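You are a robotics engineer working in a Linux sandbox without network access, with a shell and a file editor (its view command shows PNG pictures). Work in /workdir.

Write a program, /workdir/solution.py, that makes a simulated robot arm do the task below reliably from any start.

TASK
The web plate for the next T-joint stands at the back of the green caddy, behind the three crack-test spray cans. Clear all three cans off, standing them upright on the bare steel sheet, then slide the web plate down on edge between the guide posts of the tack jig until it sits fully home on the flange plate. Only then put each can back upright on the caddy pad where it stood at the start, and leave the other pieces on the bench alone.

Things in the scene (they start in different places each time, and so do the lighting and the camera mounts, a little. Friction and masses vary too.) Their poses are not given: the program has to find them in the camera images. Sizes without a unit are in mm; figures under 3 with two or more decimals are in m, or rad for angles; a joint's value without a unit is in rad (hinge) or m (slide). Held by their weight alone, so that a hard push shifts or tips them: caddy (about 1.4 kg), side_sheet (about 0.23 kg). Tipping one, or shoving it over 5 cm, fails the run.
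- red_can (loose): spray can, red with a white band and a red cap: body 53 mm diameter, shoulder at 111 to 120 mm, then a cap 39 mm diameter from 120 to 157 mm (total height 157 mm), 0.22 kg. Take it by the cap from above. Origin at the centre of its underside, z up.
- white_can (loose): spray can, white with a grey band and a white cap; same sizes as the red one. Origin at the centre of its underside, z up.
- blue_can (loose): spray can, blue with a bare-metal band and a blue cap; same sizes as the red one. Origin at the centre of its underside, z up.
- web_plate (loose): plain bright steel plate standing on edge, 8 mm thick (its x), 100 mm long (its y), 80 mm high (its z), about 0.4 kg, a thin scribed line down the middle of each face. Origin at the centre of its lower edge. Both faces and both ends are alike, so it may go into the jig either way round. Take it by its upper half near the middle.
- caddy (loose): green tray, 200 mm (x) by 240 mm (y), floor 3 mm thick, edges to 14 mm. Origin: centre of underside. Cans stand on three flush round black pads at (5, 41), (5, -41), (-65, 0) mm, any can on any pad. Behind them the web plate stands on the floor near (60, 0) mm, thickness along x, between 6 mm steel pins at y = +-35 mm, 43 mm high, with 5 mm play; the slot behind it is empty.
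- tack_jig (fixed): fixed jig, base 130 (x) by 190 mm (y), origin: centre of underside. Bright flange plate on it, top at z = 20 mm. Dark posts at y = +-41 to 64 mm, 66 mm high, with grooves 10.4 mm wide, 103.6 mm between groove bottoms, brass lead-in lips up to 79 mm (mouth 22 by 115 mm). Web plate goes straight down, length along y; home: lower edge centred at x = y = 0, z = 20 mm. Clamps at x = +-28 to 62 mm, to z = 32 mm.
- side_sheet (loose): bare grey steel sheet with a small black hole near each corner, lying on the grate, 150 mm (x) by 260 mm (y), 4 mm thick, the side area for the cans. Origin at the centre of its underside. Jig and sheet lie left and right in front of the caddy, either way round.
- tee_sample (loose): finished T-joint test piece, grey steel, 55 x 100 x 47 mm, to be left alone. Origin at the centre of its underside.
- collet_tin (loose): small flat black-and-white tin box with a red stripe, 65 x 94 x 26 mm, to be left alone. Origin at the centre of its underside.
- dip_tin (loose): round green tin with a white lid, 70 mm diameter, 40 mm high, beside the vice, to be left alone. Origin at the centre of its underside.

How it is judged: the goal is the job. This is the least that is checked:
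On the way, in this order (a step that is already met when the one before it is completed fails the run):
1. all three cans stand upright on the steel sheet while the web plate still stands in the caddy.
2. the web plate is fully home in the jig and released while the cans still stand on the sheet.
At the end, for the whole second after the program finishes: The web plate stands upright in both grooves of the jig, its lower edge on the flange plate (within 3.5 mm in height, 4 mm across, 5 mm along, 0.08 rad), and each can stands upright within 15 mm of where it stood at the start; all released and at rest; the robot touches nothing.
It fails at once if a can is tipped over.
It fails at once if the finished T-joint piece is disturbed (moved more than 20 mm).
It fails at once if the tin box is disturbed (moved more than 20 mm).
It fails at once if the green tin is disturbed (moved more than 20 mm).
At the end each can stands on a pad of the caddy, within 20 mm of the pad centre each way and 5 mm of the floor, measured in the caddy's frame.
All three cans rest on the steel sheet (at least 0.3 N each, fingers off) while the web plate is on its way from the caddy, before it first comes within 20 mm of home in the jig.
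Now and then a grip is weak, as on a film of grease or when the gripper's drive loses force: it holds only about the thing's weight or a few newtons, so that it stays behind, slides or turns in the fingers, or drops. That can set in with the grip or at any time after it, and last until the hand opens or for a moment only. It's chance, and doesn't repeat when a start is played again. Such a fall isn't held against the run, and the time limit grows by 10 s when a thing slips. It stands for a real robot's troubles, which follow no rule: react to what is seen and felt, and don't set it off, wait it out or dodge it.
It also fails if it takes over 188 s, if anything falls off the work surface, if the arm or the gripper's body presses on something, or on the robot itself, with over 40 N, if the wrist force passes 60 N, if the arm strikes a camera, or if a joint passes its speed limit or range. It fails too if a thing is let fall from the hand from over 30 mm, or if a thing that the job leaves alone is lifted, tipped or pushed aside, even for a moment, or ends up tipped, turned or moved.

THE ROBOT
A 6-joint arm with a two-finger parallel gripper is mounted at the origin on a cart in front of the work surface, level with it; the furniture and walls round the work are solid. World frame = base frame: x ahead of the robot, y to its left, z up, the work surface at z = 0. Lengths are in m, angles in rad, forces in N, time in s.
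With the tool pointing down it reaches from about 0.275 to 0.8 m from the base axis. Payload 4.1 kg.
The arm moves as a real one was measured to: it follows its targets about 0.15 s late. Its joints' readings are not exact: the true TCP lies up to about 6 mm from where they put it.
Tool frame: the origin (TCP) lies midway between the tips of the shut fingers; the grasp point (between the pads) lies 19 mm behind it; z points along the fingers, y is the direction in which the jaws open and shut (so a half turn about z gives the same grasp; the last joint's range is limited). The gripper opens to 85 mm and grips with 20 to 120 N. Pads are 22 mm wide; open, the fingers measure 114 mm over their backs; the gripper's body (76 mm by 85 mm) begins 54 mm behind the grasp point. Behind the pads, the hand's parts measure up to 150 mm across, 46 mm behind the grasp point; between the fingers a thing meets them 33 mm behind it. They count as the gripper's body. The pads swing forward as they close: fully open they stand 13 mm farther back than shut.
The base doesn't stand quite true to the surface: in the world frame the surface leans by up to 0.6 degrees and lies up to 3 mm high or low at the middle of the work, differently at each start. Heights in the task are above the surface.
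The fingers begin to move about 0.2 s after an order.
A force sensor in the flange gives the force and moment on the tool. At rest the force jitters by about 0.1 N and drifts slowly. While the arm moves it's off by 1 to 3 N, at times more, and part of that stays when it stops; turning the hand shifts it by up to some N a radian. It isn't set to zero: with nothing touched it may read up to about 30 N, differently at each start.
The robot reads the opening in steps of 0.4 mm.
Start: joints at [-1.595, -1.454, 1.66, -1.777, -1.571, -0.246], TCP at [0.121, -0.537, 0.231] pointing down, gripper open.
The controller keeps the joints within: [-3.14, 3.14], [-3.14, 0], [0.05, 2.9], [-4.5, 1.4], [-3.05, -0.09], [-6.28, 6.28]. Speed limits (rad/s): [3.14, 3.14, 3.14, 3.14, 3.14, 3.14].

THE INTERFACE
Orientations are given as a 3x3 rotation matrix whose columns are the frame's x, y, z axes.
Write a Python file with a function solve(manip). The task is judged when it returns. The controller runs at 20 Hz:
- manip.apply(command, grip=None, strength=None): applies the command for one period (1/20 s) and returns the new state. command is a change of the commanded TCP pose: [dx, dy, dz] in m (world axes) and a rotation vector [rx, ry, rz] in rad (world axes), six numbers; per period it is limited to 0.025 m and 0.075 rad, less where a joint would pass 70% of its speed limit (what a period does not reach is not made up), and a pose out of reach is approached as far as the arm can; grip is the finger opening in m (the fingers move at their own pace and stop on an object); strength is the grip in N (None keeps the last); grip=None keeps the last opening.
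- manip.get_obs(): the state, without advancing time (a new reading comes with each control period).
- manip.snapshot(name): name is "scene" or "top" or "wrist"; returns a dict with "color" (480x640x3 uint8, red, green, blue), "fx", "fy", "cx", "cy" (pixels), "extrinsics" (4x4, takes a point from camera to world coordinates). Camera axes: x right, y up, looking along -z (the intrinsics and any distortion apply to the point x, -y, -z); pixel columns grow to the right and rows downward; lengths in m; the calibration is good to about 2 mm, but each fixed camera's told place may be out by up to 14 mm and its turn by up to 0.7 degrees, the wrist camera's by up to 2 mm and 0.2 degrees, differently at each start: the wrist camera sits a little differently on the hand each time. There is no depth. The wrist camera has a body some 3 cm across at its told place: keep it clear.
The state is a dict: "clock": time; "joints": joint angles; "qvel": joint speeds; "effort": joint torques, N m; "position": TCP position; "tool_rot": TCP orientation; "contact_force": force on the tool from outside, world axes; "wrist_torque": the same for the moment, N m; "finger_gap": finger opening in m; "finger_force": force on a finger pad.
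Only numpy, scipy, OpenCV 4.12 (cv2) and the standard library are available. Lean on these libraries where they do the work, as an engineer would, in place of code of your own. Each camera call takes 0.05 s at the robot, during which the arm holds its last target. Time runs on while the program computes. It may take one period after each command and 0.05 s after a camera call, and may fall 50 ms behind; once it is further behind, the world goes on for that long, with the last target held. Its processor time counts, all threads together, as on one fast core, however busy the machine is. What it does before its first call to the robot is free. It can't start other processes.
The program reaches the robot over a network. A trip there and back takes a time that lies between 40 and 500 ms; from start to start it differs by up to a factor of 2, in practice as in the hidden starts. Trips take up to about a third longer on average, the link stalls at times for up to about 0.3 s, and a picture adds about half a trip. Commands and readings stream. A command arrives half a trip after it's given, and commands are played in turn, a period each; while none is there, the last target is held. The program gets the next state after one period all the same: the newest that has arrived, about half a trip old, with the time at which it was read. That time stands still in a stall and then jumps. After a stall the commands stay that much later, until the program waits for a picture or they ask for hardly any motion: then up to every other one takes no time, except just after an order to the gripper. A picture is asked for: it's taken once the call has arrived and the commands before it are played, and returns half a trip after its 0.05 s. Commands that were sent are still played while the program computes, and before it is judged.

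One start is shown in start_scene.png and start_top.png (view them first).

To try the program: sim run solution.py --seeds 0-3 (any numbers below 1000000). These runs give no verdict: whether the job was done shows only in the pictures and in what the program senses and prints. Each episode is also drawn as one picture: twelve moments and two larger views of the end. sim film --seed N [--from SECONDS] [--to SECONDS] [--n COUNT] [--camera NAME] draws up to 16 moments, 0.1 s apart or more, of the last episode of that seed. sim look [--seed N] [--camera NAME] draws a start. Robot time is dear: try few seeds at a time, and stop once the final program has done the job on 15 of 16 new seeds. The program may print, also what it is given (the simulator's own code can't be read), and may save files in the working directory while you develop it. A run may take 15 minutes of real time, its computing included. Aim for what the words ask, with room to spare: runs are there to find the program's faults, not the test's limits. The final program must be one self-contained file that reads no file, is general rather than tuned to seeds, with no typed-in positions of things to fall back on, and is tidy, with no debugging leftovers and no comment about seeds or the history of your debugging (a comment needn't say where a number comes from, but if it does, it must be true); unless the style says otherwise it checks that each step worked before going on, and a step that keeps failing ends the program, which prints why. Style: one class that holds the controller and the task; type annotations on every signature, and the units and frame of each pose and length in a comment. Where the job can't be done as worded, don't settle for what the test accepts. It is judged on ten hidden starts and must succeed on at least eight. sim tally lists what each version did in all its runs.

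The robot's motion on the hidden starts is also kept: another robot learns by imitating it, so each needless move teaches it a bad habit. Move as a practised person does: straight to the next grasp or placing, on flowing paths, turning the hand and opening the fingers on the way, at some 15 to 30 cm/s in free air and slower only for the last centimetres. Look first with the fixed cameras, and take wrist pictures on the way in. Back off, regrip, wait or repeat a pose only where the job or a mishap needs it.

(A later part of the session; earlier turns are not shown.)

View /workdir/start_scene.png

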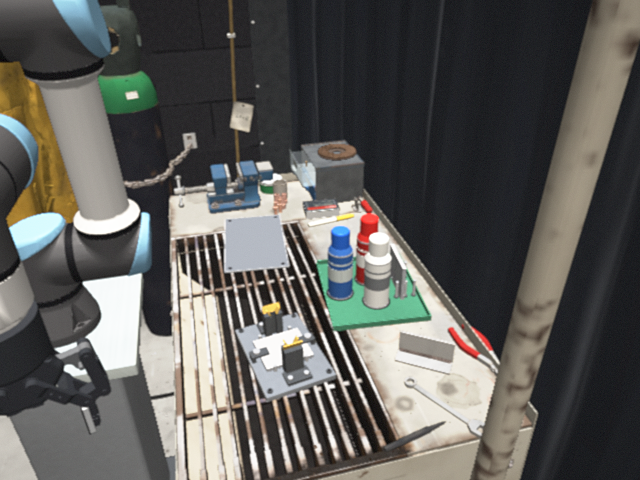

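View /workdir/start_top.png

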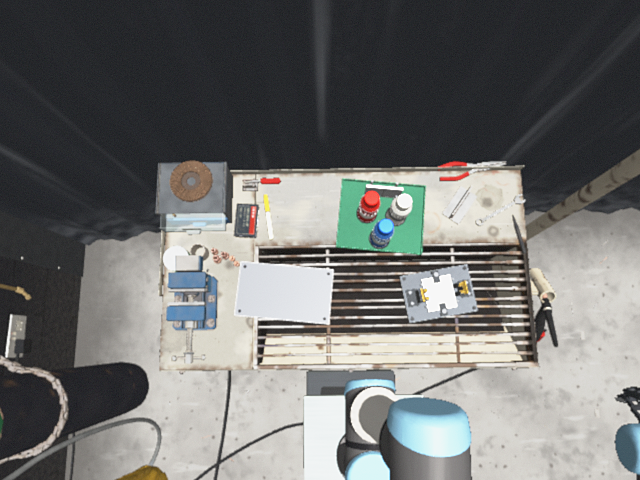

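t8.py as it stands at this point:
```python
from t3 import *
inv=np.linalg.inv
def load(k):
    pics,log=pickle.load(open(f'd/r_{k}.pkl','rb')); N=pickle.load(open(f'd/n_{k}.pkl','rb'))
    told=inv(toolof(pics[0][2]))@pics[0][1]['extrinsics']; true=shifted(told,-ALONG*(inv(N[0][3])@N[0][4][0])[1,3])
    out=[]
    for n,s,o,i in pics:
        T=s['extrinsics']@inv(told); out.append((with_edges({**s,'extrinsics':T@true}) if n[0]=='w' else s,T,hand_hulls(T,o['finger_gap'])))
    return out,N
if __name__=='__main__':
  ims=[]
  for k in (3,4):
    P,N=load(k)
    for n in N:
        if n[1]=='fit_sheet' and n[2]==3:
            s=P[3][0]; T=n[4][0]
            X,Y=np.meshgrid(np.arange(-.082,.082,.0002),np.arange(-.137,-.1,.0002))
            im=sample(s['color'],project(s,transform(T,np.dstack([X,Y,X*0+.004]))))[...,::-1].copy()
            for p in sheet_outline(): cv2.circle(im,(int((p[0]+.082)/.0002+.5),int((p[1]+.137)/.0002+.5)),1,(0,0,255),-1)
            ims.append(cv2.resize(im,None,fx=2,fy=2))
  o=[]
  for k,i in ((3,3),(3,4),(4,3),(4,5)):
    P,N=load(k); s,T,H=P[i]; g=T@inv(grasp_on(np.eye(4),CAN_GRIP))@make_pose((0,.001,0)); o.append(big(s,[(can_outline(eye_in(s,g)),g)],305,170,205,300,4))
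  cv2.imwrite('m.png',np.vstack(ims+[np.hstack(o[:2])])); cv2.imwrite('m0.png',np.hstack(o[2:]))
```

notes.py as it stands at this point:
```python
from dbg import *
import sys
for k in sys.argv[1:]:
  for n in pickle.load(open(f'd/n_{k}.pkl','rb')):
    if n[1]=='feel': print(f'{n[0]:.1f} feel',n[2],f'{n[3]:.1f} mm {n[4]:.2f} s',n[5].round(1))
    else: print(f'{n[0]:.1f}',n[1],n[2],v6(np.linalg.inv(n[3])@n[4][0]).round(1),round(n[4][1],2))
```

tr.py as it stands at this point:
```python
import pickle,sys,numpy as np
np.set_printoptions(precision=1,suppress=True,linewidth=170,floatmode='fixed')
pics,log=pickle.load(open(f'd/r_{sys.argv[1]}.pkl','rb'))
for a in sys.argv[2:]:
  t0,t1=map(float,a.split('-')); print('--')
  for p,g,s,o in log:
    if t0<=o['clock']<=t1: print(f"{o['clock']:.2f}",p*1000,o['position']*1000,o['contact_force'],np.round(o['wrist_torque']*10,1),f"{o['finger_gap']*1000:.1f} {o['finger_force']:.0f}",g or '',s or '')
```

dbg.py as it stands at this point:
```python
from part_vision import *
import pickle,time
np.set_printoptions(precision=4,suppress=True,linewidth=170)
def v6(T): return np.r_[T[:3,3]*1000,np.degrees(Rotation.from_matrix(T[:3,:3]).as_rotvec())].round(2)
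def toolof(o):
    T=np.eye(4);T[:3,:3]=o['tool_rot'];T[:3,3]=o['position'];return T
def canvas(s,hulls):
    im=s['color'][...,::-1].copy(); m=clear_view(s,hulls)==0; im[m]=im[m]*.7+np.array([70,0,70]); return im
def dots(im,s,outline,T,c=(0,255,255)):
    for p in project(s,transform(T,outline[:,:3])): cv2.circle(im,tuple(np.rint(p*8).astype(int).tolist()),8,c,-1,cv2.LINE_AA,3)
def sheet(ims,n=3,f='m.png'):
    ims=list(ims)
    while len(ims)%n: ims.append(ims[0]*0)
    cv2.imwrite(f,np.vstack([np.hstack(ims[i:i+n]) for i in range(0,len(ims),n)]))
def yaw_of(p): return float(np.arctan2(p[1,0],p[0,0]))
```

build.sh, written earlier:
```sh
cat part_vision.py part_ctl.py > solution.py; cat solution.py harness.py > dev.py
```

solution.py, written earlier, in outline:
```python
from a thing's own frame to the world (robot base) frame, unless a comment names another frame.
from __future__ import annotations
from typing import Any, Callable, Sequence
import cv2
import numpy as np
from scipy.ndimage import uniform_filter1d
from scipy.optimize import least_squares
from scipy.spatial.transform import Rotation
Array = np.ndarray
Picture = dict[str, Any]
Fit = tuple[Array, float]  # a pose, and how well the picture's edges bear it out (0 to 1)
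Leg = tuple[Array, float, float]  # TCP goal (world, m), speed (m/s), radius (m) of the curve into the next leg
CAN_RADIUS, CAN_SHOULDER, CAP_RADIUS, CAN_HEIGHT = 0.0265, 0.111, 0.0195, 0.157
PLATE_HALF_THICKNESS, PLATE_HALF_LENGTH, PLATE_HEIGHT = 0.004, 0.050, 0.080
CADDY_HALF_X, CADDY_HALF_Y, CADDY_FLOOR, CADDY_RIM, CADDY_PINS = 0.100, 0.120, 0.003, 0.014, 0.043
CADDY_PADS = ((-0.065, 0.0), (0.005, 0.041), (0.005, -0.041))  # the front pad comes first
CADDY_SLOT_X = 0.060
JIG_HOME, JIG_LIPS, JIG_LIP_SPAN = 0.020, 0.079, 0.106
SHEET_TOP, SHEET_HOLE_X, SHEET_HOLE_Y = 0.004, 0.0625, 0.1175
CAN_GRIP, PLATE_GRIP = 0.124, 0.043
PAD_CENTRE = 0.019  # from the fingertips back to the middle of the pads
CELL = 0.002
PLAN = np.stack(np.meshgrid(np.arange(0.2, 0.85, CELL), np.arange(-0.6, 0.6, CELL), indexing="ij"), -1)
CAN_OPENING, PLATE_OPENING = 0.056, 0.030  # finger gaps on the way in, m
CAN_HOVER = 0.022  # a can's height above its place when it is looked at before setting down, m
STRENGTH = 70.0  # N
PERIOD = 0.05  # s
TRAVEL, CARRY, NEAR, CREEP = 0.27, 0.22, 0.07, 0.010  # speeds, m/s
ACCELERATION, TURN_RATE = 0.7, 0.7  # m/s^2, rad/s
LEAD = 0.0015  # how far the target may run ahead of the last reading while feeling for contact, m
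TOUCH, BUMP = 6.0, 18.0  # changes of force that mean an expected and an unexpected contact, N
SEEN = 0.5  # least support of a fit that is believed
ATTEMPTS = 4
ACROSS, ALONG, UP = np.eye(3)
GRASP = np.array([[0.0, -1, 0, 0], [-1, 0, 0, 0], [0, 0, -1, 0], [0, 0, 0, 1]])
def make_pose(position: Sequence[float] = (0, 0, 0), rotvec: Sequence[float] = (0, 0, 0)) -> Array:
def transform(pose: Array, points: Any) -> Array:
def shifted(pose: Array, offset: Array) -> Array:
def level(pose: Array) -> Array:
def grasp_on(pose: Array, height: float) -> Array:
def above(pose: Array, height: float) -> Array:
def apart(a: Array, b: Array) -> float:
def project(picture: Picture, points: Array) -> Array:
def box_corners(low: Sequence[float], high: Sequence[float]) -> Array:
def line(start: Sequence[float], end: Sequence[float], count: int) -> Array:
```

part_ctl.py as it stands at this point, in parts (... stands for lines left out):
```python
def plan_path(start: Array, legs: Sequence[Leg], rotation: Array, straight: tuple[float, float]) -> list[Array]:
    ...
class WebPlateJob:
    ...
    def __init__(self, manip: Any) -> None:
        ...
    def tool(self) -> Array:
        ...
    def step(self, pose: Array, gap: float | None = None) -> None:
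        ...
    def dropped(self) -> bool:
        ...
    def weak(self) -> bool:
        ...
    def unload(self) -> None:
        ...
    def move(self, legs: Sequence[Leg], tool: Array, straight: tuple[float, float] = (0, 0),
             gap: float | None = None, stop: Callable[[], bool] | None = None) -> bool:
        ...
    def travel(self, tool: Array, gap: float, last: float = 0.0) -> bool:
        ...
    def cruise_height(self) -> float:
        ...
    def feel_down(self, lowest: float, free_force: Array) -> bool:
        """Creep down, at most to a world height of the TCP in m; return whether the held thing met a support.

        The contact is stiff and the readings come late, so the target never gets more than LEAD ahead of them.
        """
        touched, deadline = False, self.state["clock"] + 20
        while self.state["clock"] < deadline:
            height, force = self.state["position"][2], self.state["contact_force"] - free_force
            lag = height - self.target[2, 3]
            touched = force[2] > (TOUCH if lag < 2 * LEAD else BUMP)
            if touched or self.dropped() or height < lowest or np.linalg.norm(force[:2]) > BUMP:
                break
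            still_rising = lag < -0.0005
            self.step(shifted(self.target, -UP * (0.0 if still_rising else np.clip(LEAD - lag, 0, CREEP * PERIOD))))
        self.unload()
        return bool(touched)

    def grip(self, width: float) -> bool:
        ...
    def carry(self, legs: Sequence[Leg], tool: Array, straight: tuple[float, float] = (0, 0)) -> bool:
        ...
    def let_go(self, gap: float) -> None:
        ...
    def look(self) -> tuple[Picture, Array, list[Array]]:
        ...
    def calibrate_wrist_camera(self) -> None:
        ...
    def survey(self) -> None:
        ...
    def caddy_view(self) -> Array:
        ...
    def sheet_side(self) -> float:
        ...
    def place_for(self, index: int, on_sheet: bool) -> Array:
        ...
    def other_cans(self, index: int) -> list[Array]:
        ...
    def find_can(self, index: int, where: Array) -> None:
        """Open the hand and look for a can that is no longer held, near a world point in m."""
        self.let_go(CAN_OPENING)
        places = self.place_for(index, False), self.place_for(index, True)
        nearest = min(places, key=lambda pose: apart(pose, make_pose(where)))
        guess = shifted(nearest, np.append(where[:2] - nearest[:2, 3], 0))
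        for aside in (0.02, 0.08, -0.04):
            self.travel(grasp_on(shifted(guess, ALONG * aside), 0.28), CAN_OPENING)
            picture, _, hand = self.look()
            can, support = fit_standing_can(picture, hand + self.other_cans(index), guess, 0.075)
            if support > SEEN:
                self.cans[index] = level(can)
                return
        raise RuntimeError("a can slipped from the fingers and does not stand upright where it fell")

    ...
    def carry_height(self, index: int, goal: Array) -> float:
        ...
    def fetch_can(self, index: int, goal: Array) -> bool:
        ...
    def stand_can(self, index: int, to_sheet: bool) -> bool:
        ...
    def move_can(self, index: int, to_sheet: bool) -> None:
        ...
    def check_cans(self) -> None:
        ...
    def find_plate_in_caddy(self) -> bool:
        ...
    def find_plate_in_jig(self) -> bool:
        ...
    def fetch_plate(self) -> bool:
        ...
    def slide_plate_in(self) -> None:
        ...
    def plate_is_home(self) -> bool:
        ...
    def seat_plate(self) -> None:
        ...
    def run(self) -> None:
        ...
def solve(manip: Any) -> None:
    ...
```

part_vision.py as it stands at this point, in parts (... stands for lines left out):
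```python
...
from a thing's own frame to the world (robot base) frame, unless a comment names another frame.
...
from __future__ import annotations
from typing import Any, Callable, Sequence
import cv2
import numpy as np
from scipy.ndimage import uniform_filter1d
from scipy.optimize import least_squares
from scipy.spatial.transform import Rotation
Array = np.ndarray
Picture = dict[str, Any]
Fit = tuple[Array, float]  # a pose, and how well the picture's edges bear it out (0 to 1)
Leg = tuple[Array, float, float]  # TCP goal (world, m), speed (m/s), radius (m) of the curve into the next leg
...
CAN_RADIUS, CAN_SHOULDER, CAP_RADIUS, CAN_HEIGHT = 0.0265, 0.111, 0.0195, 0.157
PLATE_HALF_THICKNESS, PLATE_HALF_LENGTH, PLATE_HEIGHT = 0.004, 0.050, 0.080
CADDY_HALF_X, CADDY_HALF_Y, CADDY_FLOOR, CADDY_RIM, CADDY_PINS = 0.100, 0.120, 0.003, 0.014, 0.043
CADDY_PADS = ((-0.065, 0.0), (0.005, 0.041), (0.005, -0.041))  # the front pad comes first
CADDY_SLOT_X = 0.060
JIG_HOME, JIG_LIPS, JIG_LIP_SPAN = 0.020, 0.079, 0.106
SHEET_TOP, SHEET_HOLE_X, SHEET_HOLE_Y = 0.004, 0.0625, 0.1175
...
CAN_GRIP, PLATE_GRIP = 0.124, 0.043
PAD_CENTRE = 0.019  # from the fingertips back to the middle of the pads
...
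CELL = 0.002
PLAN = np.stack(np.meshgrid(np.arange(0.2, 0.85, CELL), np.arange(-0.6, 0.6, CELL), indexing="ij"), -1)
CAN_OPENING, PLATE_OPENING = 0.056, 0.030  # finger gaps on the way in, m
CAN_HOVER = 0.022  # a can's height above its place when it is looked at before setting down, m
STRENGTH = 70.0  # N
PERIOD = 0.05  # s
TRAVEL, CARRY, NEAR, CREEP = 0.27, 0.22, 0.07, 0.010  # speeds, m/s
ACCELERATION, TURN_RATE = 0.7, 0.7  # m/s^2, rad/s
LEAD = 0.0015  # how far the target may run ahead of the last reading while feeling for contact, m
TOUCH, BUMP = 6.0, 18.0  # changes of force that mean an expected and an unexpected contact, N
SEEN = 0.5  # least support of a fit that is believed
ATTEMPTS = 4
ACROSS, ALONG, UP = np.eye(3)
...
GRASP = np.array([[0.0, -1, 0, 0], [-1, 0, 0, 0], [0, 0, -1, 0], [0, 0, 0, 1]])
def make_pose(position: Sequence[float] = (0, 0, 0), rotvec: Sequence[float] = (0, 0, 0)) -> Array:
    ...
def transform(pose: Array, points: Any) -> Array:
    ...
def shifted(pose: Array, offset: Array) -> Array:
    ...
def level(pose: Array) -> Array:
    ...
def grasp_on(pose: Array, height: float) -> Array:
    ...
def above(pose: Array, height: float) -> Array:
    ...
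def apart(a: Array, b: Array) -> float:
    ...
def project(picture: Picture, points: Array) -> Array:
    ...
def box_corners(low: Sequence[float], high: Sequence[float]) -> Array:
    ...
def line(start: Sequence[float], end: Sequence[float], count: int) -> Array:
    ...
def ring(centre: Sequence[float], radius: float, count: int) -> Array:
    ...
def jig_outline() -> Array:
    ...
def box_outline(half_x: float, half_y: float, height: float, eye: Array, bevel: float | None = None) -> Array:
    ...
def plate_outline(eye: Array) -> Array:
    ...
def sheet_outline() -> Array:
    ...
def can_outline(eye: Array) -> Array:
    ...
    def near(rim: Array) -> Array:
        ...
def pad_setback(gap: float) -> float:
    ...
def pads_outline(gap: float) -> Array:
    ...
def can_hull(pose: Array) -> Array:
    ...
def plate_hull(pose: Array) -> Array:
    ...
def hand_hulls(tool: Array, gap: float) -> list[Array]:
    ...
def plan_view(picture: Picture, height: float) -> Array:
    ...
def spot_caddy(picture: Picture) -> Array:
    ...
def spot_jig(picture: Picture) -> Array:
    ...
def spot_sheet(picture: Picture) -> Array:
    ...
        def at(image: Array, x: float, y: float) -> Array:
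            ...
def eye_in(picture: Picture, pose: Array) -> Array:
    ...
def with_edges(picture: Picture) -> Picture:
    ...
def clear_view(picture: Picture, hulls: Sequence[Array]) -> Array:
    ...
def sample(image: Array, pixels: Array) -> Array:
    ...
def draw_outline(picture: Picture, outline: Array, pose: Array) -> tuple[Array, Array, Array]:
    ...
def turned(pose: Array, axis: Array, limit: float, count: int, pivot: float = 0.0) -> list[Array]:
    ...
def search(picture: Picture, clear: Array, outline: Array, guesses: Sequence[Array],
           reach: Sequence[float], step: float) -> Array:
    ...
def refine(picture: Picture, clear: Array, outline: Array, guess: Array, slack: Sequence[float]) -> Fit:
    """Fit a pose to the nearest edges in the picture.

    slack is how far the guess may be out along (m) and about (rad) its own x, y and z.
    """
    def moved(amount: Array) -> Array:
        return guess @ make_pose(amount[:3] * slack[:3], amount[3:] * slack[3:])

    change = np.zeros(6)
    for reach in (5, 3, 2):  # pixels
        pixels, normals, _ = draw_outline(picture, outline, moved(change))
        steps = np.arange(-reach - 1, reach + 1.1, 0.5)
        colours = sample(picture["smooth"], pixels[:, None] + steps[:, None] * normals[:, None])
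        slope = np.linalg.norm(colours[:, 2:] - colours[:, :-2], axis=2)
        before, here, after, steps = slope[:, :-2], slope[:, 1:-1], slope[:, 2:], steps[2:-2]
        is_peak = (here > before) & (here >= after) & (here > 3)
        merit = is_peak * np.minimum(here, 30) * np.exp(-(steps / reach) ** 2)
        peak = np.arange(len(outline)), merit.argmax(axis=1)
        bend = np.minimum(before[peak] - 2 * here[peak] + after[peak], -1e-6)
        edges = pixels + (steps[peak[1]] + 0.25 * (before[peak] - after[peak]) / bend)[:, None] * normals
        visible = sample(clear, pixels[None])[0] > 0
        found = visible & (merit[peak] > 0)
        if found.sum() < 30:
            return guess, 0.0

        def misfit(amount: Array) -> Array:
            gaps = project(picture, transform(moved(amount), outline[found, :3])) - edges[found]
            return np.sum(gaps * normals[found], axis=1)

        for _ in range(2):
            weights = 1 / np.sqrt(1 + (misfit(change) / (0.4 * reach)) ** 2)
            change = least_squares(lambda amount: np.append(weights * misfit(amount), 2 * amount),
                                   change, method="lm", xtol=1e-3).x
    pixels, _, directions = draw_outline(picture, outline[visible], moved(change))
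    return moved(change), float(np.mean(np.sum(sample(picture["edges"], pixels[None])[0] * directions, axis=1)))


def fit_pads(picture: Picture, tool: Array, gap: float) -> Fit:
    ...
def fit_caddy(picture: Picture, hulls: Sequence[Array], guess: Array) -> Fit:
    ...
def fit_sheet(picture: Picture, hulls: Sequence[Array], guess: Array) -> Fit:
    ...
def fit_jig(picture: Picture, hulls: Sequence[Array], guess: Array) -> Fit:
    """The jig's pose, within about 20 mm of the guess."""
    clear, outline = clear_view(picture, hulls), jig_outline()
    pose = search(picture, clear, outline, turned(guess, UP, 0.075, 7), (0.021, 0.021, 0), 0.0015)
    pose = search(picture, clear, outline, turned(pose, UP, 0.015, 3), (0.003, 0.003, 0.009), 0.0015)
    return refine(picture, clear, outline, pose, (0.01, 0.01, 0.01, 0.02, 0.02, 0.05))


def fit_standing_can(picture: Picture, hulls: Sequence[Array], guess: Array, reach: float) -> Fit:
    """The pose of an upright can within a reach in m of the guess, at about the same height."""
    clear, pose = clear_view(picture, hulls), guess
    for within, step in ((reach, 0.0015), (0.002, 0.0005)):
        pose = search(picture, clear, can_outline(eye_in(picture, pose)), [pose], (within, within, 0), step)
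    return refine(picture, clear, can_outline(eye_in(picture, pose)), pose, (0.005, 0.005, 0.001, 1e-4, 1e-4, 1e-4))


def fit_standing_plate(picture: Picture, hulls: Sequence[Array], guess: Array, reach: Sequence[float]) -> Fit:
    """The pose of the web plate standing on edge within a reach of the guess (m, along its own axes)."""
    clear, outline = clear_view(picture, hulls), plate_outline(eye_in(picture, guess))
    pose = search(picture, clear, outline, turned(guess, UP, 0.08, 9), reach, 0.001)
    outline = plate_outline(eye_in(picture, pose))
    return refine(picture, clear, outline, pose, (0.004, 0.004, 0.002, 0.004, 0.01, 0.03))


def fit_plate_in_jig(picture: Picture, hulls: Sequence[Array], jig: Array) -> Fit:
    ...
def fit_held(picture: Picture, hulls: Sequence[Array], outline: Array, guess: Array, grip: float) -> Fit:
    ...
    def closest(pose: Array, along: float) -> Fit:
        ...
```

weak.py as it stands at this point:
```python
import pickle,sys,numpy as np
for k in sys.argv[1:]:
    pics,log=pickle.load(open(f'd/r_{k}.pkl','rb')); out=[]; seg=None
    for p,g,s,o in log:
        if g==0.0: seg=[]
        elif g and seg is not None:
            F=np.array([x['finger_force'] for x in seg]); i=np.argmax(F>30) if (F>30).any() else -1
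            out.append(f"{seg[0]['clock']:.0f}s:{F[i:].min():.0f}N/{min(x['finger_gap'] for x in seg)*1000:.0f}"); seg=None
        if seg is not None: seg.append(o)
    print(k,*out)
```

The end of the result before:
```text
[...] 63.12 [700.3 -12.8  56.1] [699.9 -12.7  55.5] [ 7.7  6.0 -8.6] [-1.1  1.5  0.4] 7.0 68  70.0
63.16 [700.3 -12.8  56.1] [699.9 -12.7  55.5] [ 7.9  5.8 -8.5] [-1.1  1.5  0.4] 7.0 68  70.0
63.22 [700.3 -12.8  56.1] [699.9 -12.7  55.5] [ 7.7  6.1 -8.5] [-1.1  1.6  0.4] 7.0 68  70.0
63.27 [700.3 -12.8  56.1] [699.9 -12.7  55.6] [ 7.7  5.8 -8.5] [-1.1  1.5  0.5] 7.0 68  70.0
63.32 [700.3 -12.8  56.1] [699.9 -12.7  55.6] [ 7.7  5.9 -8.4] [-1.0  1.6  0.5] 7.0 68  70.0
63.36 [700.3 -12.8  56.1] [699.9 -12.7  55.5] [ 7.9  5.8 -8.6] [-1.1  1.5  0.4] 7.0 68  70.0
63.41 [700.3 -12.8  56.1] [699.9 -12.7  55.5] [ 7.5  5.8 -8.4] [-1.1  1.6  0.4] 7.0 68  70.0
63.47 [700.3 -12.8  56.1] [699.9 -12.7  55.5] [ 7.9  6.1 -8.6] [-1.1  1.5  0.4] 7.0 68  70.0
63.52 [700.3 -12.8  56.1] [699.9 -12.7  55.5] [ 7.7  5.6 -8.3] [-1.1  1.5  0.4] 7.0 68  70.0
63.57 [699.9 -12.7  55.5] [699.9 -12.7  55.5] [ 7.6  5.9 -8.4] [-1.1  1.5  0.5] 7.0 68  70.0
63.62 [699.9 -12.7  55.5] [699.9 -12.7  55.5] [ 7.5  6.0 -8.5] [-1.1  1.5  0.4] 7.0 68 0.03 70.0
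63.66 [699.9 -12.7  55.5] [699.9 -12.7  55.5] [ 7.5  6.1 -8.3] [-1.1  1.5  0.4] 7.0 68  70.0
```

```bash
cd /workdir; python3 - <<'E'
s=open('part_ctl.py').read()
def cut(a,b,new):
    global s
    i=s.index(a); j=s.index(b,i) if b else len(s); s=s[:i]+new+s[j:]
s=s.replace("still_rising = lag < -0.0005","still_rising = lag < -LEAD")
cut("        for aside in (0.02, 0.08","        raise RuntimeError(\"a can slipped",'''        way_back = self.cans[index][:3, 3] - guess[:3, 3]  # it fell before the fingers showed it
        guess = shifted(guess, (1 - UP) * way_back * min(1.0, 0.04 / (np.linalg.norm(way_back) + 1e-9)))
        for aside in (0.03, 0.11):  # the second view shows what the hand hid in the first
            self.travel(grasp_on(shifted(guess, ALONG * aside), 0.30), CAN_OPENING)
            picture, _, hand = self.look()
            can, support = fit_stray_can(picture, hand + self.other_cans(index), guess)
            if support > SEEN:
                self.cans[index] = level(can)
                return
''')
open('part_ctl.py','w').write(s)
s=open('part_vision.py').read()
s=s.replace('''def fit_standing_plate(''','''def fit_stray_can(picture: Picture, hulls: Sequence[Array], guess: Array) -> Fit:
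    """The pose of an upright can within 0.12 m of the guess, searched in tiles since its outline depends on its place."""
    tiles = 0.048 * np.arange(-2, 3)
    return max((fit_standing_can(picture, hulls, guess @ make_pose((x, y, 0)), 0.024) for x in tiles for y in tiles),
               key=lambda fit: fit[1])


def fit_standing_plate(''')
s=s.replace('''    return moved(change), float(np.mean(np.sum(sample(picture["edges"], pixels[None])[0] * directions, axis=1)))''','''    agreement = np.sum(sample(picture["edges"], pixels[None])[0] * directions)
    return moved(change), float(agreement / max(visible.sum(), 0.4 * len(outline)))  # a mere scrap in view counts less''')
open('part_vision.py','w').write(s)
E
sh build.sh; cat > t12.py <<'E'
from t8 import *
from solution import *
ims=[]
for k,idx in ((17,(3,5,12,13)),(18,(3,4))):
    P,N=load(k); homes=[n[4][0] for n in N if n[1]=='fit_standing_can' and n[2]==2]
    for n in N:
        if n[1]=='fit_standing_can' and n[2] in idx:
            s,T,H=P[n[2]]; 
            if n[2] in(3,4): H=H+[can_hull(h) for h in homes[1:]]
            if n[2]==5: continue
            t=time.time(); f=fit_stray_can(s,H,n[3]); t=time.time()-t
            tiles=.048*np.arange(-2,3); al=sorted([(round(x[1],2),round(apart(x[0],f[0])*1000)) for x in [fit_standing_can(s,H,n[3]@make_pose((a,b,0)),.024) for a in tiles for b in tiles]])[::-1]
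            print(k,n[2],v6(inv(n[3])@f[0])[:3],f'{t:.2f}',al[:5])
            im=canvas(s,H); dots(im,s,can_outline(eye_in(s,f[0])),f[0]); dots(im,s,can_outline(eye_in(s,n[4][0])),n[4][0],(255,0,255)); ims.append(im)
sheet(ims)
for k in range(5,17):
    log=pickle.load(open(f'd/r_{k}.pkl','rb'))[1]; F=np.array([o['contact_force'] for p,g,s,o in log if o['finger_gap']<.01 and o['position'][0]<.5 and .066<o['position'][2]<.135]); print(k,np.ptp(F,axis=0).round(1),end='; ')
E
python3 t12.py
```

View /workdir/m.png

```text
17 3 [ 0.05 -0.15  0.14] 0.88 [(0.88, 0), (0.49, 53), (0.47, 71), (0.24, 26), (0.21, 105)]
17 12 [-81.47 -44.65  -0.71] 0.84 [(0.77, 0), (0.63, 125), (0.39, 75), (0.35, 83), (0.33, 7)]
17 13 [-122.85    4.25    0.25] 0.97 [(0.68, 0), (0.44, 135), (0.33, 140), (0.27, 149), (0.27, 149)]
18 3 [ 45.44 -86.19   0.02] 0.76 [(0.3, 0), (0.25, 162), (0.23, 179), (0.23, 117), (0.22, 81)]
18 4 [ 93.62 116.03  -0.03] 0.99 [(0.31, 0), (0.3, 101), (0.28, 129), (0.24, 180), (0.22, 145)]
5 [1.1 1.6 1.9]; 6 [2.  1.7 2.5]; 7 [2.2 2.1 2.3]; 8 [1.3 1.4 1.8]; 9 [1.6 1.3 2.4]; 10 [2.3 1.7 2. ]; 11 [1.5 1.7 1.9]; 12 [1.5 2.3 2.2]; 13 [2.6 2.9 1.6]; 14 [3.4 2.7 2.9]; 15 [1.5 2.5 2.2]; 16 [2.3 1.5 1.7];
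```

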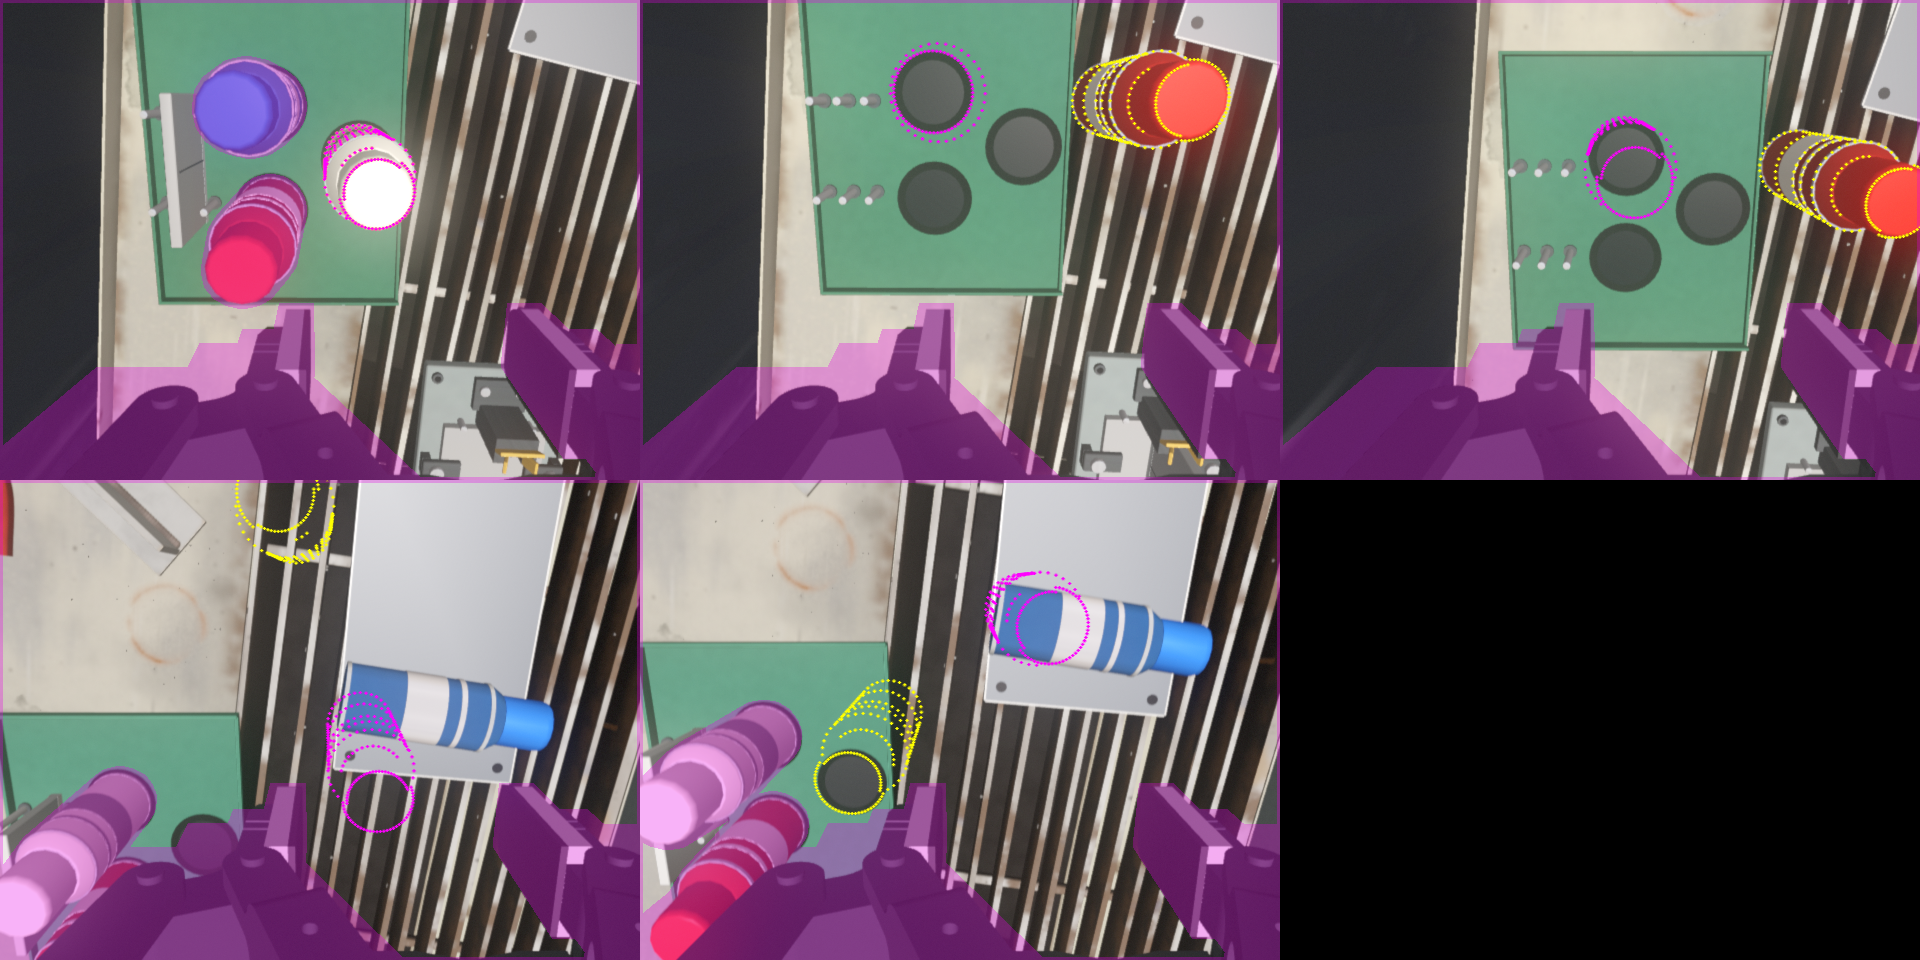

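```bash
cd /workdir; python3 - <<'E'
s=open('part_vision.py').read()
def cut(a,b,new):
    global s
    i=s.index(a); j=s.index(b,i) if b else len(s); s=s[:i]+new+s[j:]
cut("    return refine(picture, clear, can_outline(eye_in(picture, pose)), pose","def fit_standing_plate(",'''    outline = can_outline(eye_in(picture, pose))
    pose, support = refine(picture, clear, outline, pose, (0.005, 0.005, 0.001, 1e-4, 1e-4, 1e-4))
    cap = sample(picture["smooth"], project(picture, transform(pose, [[UP * CAN_HEIGHT]]))).ravel()
    empty_pad = cap.max() < 150 and np.ptp(cap) < 40  # from straight above, a dark grey pad has a cap's outline
    return pose, 0.0 if empty_pad else support


def fit_stray_can(picture: Picture, hulls: Sequence[Array], guess: Array) -> Fit:
    """The pose of an upright can within 0.12 m of the guess; its outline varies with its place, hence the tiles."""
    best = guess, 0.0
    for x, y in sorted(0.048 * (np.array(list(np.ndindex(5, 5))) - 2), key=np.linalg.norm):
        best = max(best, fit_standing_can(picture, hulls, guess @ make_pose((x, y, 0)), 0.024), key=lambda fit: fit[1])
        if best[1] > 1.5 * SEEN:
            break
    return best


''')
open('part_vision.py','w').write(s)
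E
sh build.sh; python3 t12.py | head -5; cat > t13.py <<'E'
from t8 import *
C=[];Pd=[]
for k in range(5,18):
    P,N=load(k)
    for n in N:
        if n[1]=='fit_standing_can' and n[4][1]>.7: s=P[n[2]][0]; C.append(sample(s['smooth'],project(s,transform(n[4][0],[[UP*.157]]))).ravel())
        if n[1]=='fit_standing_plate' and n[3][0,3]>.6: s=P[n[2]][0]; Pd.append(sample(s['smooth'],project(s,transform(n[4][0],[[(-.055,-.041,0)]]))).ravel())
C=np.array(C);Pd=np.array(Pd); print('caps min max-channel',C.max(1).min(),'white',C[np.ptp(C,axis=1)<60].max(1).min(),'pads',Pd.max(1).round(),np.ptp(Pd,axis=1).max())
E
python3 t13.py
cat dev.py inject.py > inj.py; echo "PLAN_=[(4,'weak',16,999),(5,'drop_in',12,0.012),(6,'drop',36,0.044),(8,'drop_in',0,0.044)]" >> inj.py; sim run inj.py --seeds 14-14; python3 notes.py 19 | tail -32
```

```text
17 3 [ 0.05 -0.15  0.14] 0.04 [(0.88, 0), (0.49, 53), (0.47, 71), (0.21, 105), (0.21, 53)]
17 12 [-81.47 -44.65  -0.71] 0.45 [(0.77, 0), (0.33, 7), (0.29, 148), (0.21, 170), (0.14, 111)]
17 13 [-122.85    4.25    0.25] 0.82 [(0.68, 0), (0.27, 149), (0.27, 149), (0.17, 189), (0.16, 194)]
18 3 [-5.54 67.83 -0.07] 0.73 [(0.25, 0), (0.23, 54), (0.22, 140), (0.22, 139), (0.22, 117)]
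18 4 [-11.45  41.19  -0.07] 0.71 [(0.28, 0), (0.24, 64), (0.22, 112), (0.19, 17), (0.17, 79)]
caps min max-channel 228.05841 white 255.0 pads [114.  81. 115.  98. 106.  95.  94. 123.  81.  59.  80.  81. 104. 114. 113.] 9.76178
seed 14: ran (52.93 s, 2.51 s of it while the program computed)
  peaks (forces smoothed over 0.04 s; joint_speed as a share of its limit): {'wrist_N': 41.32, 'joint_speed': 0.23}
  printed:
    the web plate is not home
    a can was not set down as planned; looking for it
    stopped: a can slipped from the fingers and does not stand upright where it fell
    log 19 snap 0.23 min support 0.00 touch -1.0 -0.9 -0.6 -4.0
seed 14 drawn, picture: /workdir/pics/film_23_14.png
1 run
49.8 fit_standing_can 11 [-5.8 -5.1  0.2  0.   0.   0. ] 0.15
49.8 fit_standing_can 11 [-10.3  17.2  -0.    0.    0.    0. ] 0.06
49.9 fit_standing_can 11 [-22.4 -17.6  -0.1  -0.    0.    0. ] 0.0
49.9 fit_standing_can 11 [-5.1 24.3 -0.  -0.  -0.   0. ] 0.12
49.9 fit_standing_can 11 [24.6 13.4 -0.   0.  -0.  -0. ] 0.08
49.9 fit_stray_can 11 [-8.5 -6.  -0.1  0.   0.   0. ] 0.3
51.0 fit_standing_can 12 [25.5 12.   0.1 -0.  -0.   0. ] 0.28
51.0 fit_standing_can 12 [-14.5   9.8   0.2  -0.   -0.   -0. ] 0.0
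51.0 fit_standing_can 12 [26.9 14.6 -0.  -0.  -0.  -0. ] 0.0
51.1 fit_standing_can 12 [13.2 18.5  0.  -0.   0.  -0. ] 0.22
51.1 fit_standing_can 12 [-15.3  11.6  -0.1  -0.    0.   -0. ] 0.36
51.1 fit_standing_can 12 [15.  -8.5  0.   0.   0.   0. ] 0.0
51.1 fit_standing_can 12 [27.5 20.3 -0.  -0.   0.  -0. ] 0.08
51.2 fit_standing_can 12 [-13.7  16.1  -0.   -0.   -0.   -0. ] 0.0
51.2 fit_standing_can 12 [17.5 18.5  0.   0.   0.   0. ] 0.0
51.2 fit_standing_can 12 [-0.7  1.7  0.   0.  -0.  -0. ] 0.11
51.2 fit_standing_can 12 [-26. -26.   0.   0.   0.   0.] 0.0
51.2 fit_standing_can 12 [20.  24.8  0.2  0.  -0.   0. ] 0.15
51.3 fit_standing_can 12 [-12.6   6.1  -0.   -0.    0.   -0. ] 0.3
51.3 fit_standing_can 12 [-26. -26.   0.   0.   0.   0.] 0.0
51.3 fit_standing_can 12 [22.5 25.  -0.  -0.   0.  -0. ] 0.0
51.3 fit_standing_can 12 [-26. -26.   0.   0.   0.   0.] 0.0
51.4 fit_standing_can 12 [-20.2  13.8  -0.    0.   -0.    0. ] 0.0
51.4 fit_standing_can 12 [-26. -26.   0.   0.   0.   0.] 0.0
51.4 fit_standing_can 12 [-21.9  26.4   0.   -0.   -0.   -0. ] 0.09
51.5 fit_standing_can 12 [-0.5 14.   0.   0.   0.   0. ] 0.0
51.5 fit_standing_can 12 [ 8.7 -0.5 -0.1  0.  -0.  -0. ] 0.15
51.5 fit_standing_can 12 [-26. -26.   0.   0.   0.   0.] 0.0
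51.5 fit_standing_can 12 [14.6 17.1 -0.2  0.   0.  -0. ] 0.1
51.5 fit_standing_can 12 [-26. -26.   0.   0.   0.   0.] 0.0
51.6 fit_standing_can 12 [-22.5  24.9  -0.    0.   -0.    0. ] 0.16
51.6 fit_stray_can 12 [32.7 11.6 -0.1 -0.   0.  -0. ] 0.36
```

```bash
cd /workdir; python3 notes.py 19 | grep -v standing_can | tail -14;  python3 tr.py 19 39-41.2 45.5-47.5| cut -c1-130; python3 -c "
from dbg import *
P=pickle.load(open('d/r_19.pkl','rb'))[0]
sheet([P[i][1]['color'][...,::-1] for i in range(-5,0)])"
```

View /workdir/m.png

```text
24.2 fit_held 5 [-0.   1.2  2.8  0.2  0.   0. ] 0.77
25.7 feel True -0.6 mm 1.00 s [-2.6  0.2 12.2]
28.7 fit_standing_plate 6 [ 0.8  2.4  0.5 -0.1  0.7  0.1] 0.88
33.4 feel True -4.0 mm 2.95 s [-3.1  1.1  9.6]
34.8 fit_standing_plate 7 [-1.  -0.2  2.5  0.   0.4  0. ] 0.92
39.3 fit_held 8 [ 0.  -0.2 -0.5 -0.3 -0.  -0. ] 0.74
39.5 fit_jig 8 [ 3.   2.6 -0.5 -0.6  0.2 -1.2] 0.92
40.8 fit_held 9 [  0.   -5.5 -23.9   2.7  -0.   -0. ] 0.87
40.8 fit_jig 9 [ 0.   0.2  0.1 -0.   0.1  0. ] 0.92
42.7 fit_jig 10 [-0.4 -0.5 -0.   0.   0.2 -0. ] 0.84
42.7 fit_standing_plate 10 [-1.   2.3 -0.8  0.1 -0.2  0.1] 0.78
42.7 fit_plate_in_jig 10 [-1.   2.3 19.2  0.1 -0.2  0.1] 0.78
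49.9 fit_stray_can 11 [-8.5 -6.  -0.1  0.   0.   0. ] 0.3
51.6 fit_stray_can 12 [32.7 11.6 -0.1 -0.   0.  -0. ] 0.36
--
39.52 [419.6 221.4 147.2] [419.3 221.3 147.1] [ 8.5  5.9 -7.2] [-1.1  1.3  0.4] 7.0 68  70.0
39.57 [419.7 221.6 146.0] [419.3 221.3 147.1] [ 8.4  5.8 -7.1] [-1.1  1.3  0.4] 7.0 68  70.0
39.62 [420.0 222.0 143.7] [419.3 221.3 147.1] [ 8.8  5.8 -7.3] [-1.0  1.3  0.4] 7.0 68  70.0
39.66 [420.4 222.5 140.6] [419.3 221.3 147.1] [ 8.5  5.8 -7.0] [-1.1  1.4  0.4] 7.0 68  70.0
39.72 [420.8 223.1 137.2] [419.3 221.3 146.9] [ 8.9  5.6 -6.8] [-1.1  1.4  0.3] 7.0 68  70.0
39.77 [421.2 223.6 133.8] [419.5 221.4 146.3] [ 8.7  5.4 -6.9] [-1.3  1.4  0.3] 7.0 68  70.0
39.82 [421.6 224.2 130.3] [419.6 221.7 145.1] [ 8.1  5.7 -6.7] [-1.2  1.5  0.5] 7.0 68  70.0
39.86 [422.0 224.8 126.9] [419.8 221.9 143.4] [ 7.6  5.0 -7.5] [-1.2  1.4  0.4] 7.0 68  70.0
39.92 [422.3 225.2 123.4] [420.2 222.4 140.4] [ 7.4  6.2 -8.5] [-1.2  1.5  0.5] 7.0 68  70.0
39.97 [422.5 225.5 120.0] [420.5 222.9 137.3] [ 7.2  6.9 -7.5] [-1.1  1.3  0.6] 7.0 68  70.0
40.01 [422.6 225.6 116.5] [420.8 223.4 134.7] [ 7.5  6.4 -7.1] [-1.0  1.1  0.6] 7.0 68  70.0
40.07 [422.6 225.6 113.0] [421.2 224.0 130.7] [ 6.3  6.5 -7.3] [-0.9  1.2  0.6] 7.0 68 0.012 70.0
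40.12 [422.6 225.6 109.5] [421.6 224.5 127.5] [ 7.2  5.6 -7.4] [-0.8  1.2  0.5] 7.0 68  70.0
40.17 [422.6 225.5 106.0] [421.9 224.9 124.2] [ 7.3  5.5 -8.6] [-0.7  1.1  0.5] 7.0 68  70.0
40.22 [422.6 225.5 102.5] [422.1 225.2 120.9] [ 6.5  5.7 -7.4] [-0.8  1.2  0.6] 7.0 68  70.0
40.26 [422.6 225.4  99.0] [422.2 225.4 118.1] [ 6.7  5.8 -6.9] [-0.7  1.1  0.6] 7.0 68  70.0
40.32 [422.6 225.4  95.5] [422.3 225.5 114.1] [ 6.9  7.1 -7.3] [-0.9  1.1  0.7] 7.0 68  70.0
40.36 [422.6 225.4  92.0] [422.3 225.5 111.2] [ 7.9  7.1 -7.6] [-0.8  1.4  0.7] 7.7 28  70.0
40.88 [422.6 225.7  92.0] [424.9 225.5  94.8] [ 6.7  2.1 36.0] [-11.7   3.4   0.5] 3.2 72  70.0
40.92 [422.5 225.9  92.0] [424.9 225.5  94.8] [ 6.7  1.9 35.9] [-11.7   3.4   0.5] 3.2 72  70.0
40.98 [422.5 226.1  92.0] [424.9 225.5  94.8] [ 6.5  2.0 36.1] [-11.6   3.4   0.5] 3.2 72  70.0
41.02 [422.5 226.2  92.0] [424.9 225.5  94.8] [ 6.8  1.9 36.3] [-12.4   3.4   0.5] 3.2 72  70.0
41.07 [422.5 226.3  92.0] [424.9 225.6  94.8] [ 6.5  1.1 36.1] [-14.5   3.2   0.4] 3.2 72  70.0
41.12 [422.5 226.3  92.0] [424.9 225.7  94.8] [ 6.7 -0.3 36.4] [-18.6   3.1   0.3] 3.2 72 0.056 70.0
41.17 [422.5 226.3  92.0] [424.9 225.7  94.8] [ 6.7 -1.6 36.6] [-22.3   2.9   0.3] 3.2 72  70.0
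--
45.51 [ 399.3 -166.9  123.6] [ 399.3 -166.9  123.6] [ 7.9  6.5 -1.7] [-0.5 -0.5  0.6] 40.1 0  70.0
45.56 [ 399.3 -166.9  123.6] [ 399.4 -167.1  123.8] [6.7 6.2 2.2] [0.4 4.6 0.3] 37.7 69  70.0
45.60 [ 399.3 -166.9  123.6] [ 399.4 -167.1  123.8] [6.9 6.5 2.6] [0.7 4.0 0.3] 37.7 69  70.0
45.66 [ 399.3 -166.9  123.9] [ 399.4 -167.1  123.8] [6.8 6.4 2.4] [0.7 4.0 0.4] 37.7 69  70.0
45.71 [ 399.3 -166.9  125.0] [ 399.4 -167.1  123.8] [6.8 6.2 2.4] [0.7 4.0 0.3] 37.7 69  70.0
45.76 [ 399.3 -166.9  127.7] [ 399.4 -167.1  123.8] [6.9 6.1 2.4] [0.7 4.0 0.3] 37.7 69  70.0
45.81 [ 399.3 -166.9  132.0] [ 399.4 -167.1  123.9] [7.2 6.2 2.1] [0.6 3.7 0.3] 37.7 69  70.0
45.85 [ 399.3 -166.9  138.1] [ 399.4 -167.0  123.9] [ 7.1  6.0 -0.4] [0.1 2.6 0.4] 37.7 70  70.0
45.91 [ 399.6 -166.7  144.7] [ 399.2 -166.9  124.2] [ 7.6  5.9 -4.8] [-0.7  1.3  0.4] 37.7 70  70.0
45.96 [ 400.5 -166.0  150.8] [ 399.1 -166.8  125.4] [ 7.8  6.4 -5.5] [-0.9  1.4  0.4] 37.7 70  70.0
46.01 [ 402.3 -164.6  155.4] [ 399.1 -166.8  127.9] [ 7.8  6.3 -6.1] [-1.0  1.6  0.5] 37.7 70  70.0
46.06 [ 405.2 -162.4  158.6] [ 399.1 -166.7  131.7] [ 6.8  6.5 -5.9] [-1.0  1.6  0.6] 37.7 70  70.0
46.10 [ 409.3 -159.2  160.5] [ 399.3 -166.7  135.8] [ 7.5  5.8 -5.7] [-1.2  1.8  0.4] 37.7 70  70.0
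46.15 [ 414.8 -155.0  161.4] [ 399.7 -166.5  141.3] [ 7.5  5.8 -4.3] [-1.3  1.9  0.3] 37.7 70  70.0
46.20 [ 421.7 -149.6  161.6] [ 400.6 -165.9  146.8] [ 7.2  5.3 -4.2] [-1.5  2.1  0.4] 37.7 70  70.0
46.26 [ 429.6 -143.5  161.6] [ 402.6 -164.5  152.2] [ 6.9  5.2 -5.0] [-1.6  2.4  0.4] 37.7 70  70.0
46.31 [ 438.2 -136.9  161.6] [ 405.3 -162.4  155.8] [ 6.6  5.5 -6.0] [-1.8  2.6  0.5] 37.7 70  70.0
46.36 [ 446.9 -130.1  161.6] [ 409.1 -159.5  158.2] [ 6.2  4.4 -5.1] [-1.8  2.5  0.4] 37.7 70  70.0
46.41 [ 455.6 -123.4  161.6] [ 414.1 -155.7  159.8] [ 6.7  5.4 -5.1] [-1.8  2.5  0.5] 37.7 70  70.0
46.45 [ 464.3 -116.7  161.6] [ 419.2 -151.8  160.5] [ 6.4  4.3 -5.1] [-1.6  2.4  0.4] 37.7 70  70.0
46.51 [ 473.0 -109.9  161.6] [ 427.5 -145.4  161.1] [ 6.0  5.8 -5.4] [-1.5  2.2  0.5] 37.7 70  70.0
46.56 [ 481.7 -103.2  161.6] [ 435.4 -139.4  161.4] [ 7.2  6.0 -5.9] [-1.2  1.8  0.4] 37.7 70  70.0
46.60 [490.4 -96.5 161.6] [ 442.2 -134.1  161.5] [ 8.1  6.2 -5.4] [-1.1  1.7  0.5] 37.7 70  70.0
46.65 [499.1 -89.7 161.6] [ 450.7 -127.6  161.5] [ 7.8  4.6 -5.0] [-1.0  1.5  0.4] 37.7 70  70.0
46.70 [507.8 -83.0 161.6] [ 459.3 -121.0  161.6] [ 7.3  4.6 -4.3] [-0.9  1.4  0.3] 37.7 70  70.0
46.76 [516.5 -76.3 161.6] [ 469.3 -113.2  161.6] [ 6.2  3.6 -4.8] [-0.9  1.3  0.3] 37.7 70  70.0
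46.80 [525.2 -69.6 161.6] [ 476.6 -107.6  161.6] [ 8.7  6.2 -5.4] [-1.0  1.4  0.5] 37.7 70  70.0
46.85 [533.9 -62.8 161.6] [ 485.2 -100.9  161.6] [ 7.5  5.8 -6.2] [-1.1  1.5  0.5] 37.7 70 0.044 70.0
46.90 [542.6 -56.1 161.6] [493.9 -94.2 161.6] [ 7.7  6.2 -6.5] [-1.0  1.4  0.5] 37.7 70  70.0
46.95 [551.3 -49.4 161.6] [502.6 -87.4 161.6] [ 7.1  5.2 -5.3] [-1.0  1.3  0.4] 37.7 70  70.0
47.00 [560.0 -42.6 161.6] [511.3 -80.7 161.6] [ 7.4  5.7 -7.3] [-0.9  1.5  0.4] 37.7 70  70.0
47.06 [568.7 -35.9 161.6] [521.5 -72.8 161.6] [ 7.0  6.2 -6.5] [-1.0  1.4  0.5] 37.7 70  70.0
47.10 [577.4 -29.2 161.6] [528.7 -67.2 161.6] [ 6.6  5.9 -6.1] [-0.9  1.3  0.5] 37.7 70  70.0
47.16 [586.1 -22.4 161.6] [538.9 -59.4 161.6] [ 6.4  4.7 -6.0] [-0.9  1.5  0.4] 39.1 3  70.0
47.21 [594.8 -15.7 161.6] [547.7 -52.7 161.7] [ 7.3  5.5 -3.3] [-1.0  1.3  0.4] 43.6 0  70.0
47.25 [603.5  -9.0 161.6] [555.0 -47.1 161.8] [ 7.0  4.9 -3.4] [-0.9  1.4  0.3] 44.0 0  70.0
47.30 [612.0  -2.4 161.6] [563.7 -40.3 161.9] [ 7.6  5.5 -3.6] [-1.0  1.7  0.3] 44.0 0  70.0
47.35 [619.8   3.6 161.6] [572.4 -33.6 161.8] [ 5.3  4.9 -3.1] [-1.0  1.4  0.3] 43.3 0  70.0
47.41 [626.4   8.7 161.4] [582.5 -25.7 161.8] [ 6.1  4.6 -3.1] [-1.0  1.2  0.5] 35.6 0  70.0
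47.46 [631.7  12.8 160.7] [591.2 -19.0 161.8] [ 7.9  5.5 -3.5] [-0.9  1.3  0.3] 28.2 0  70.0
```

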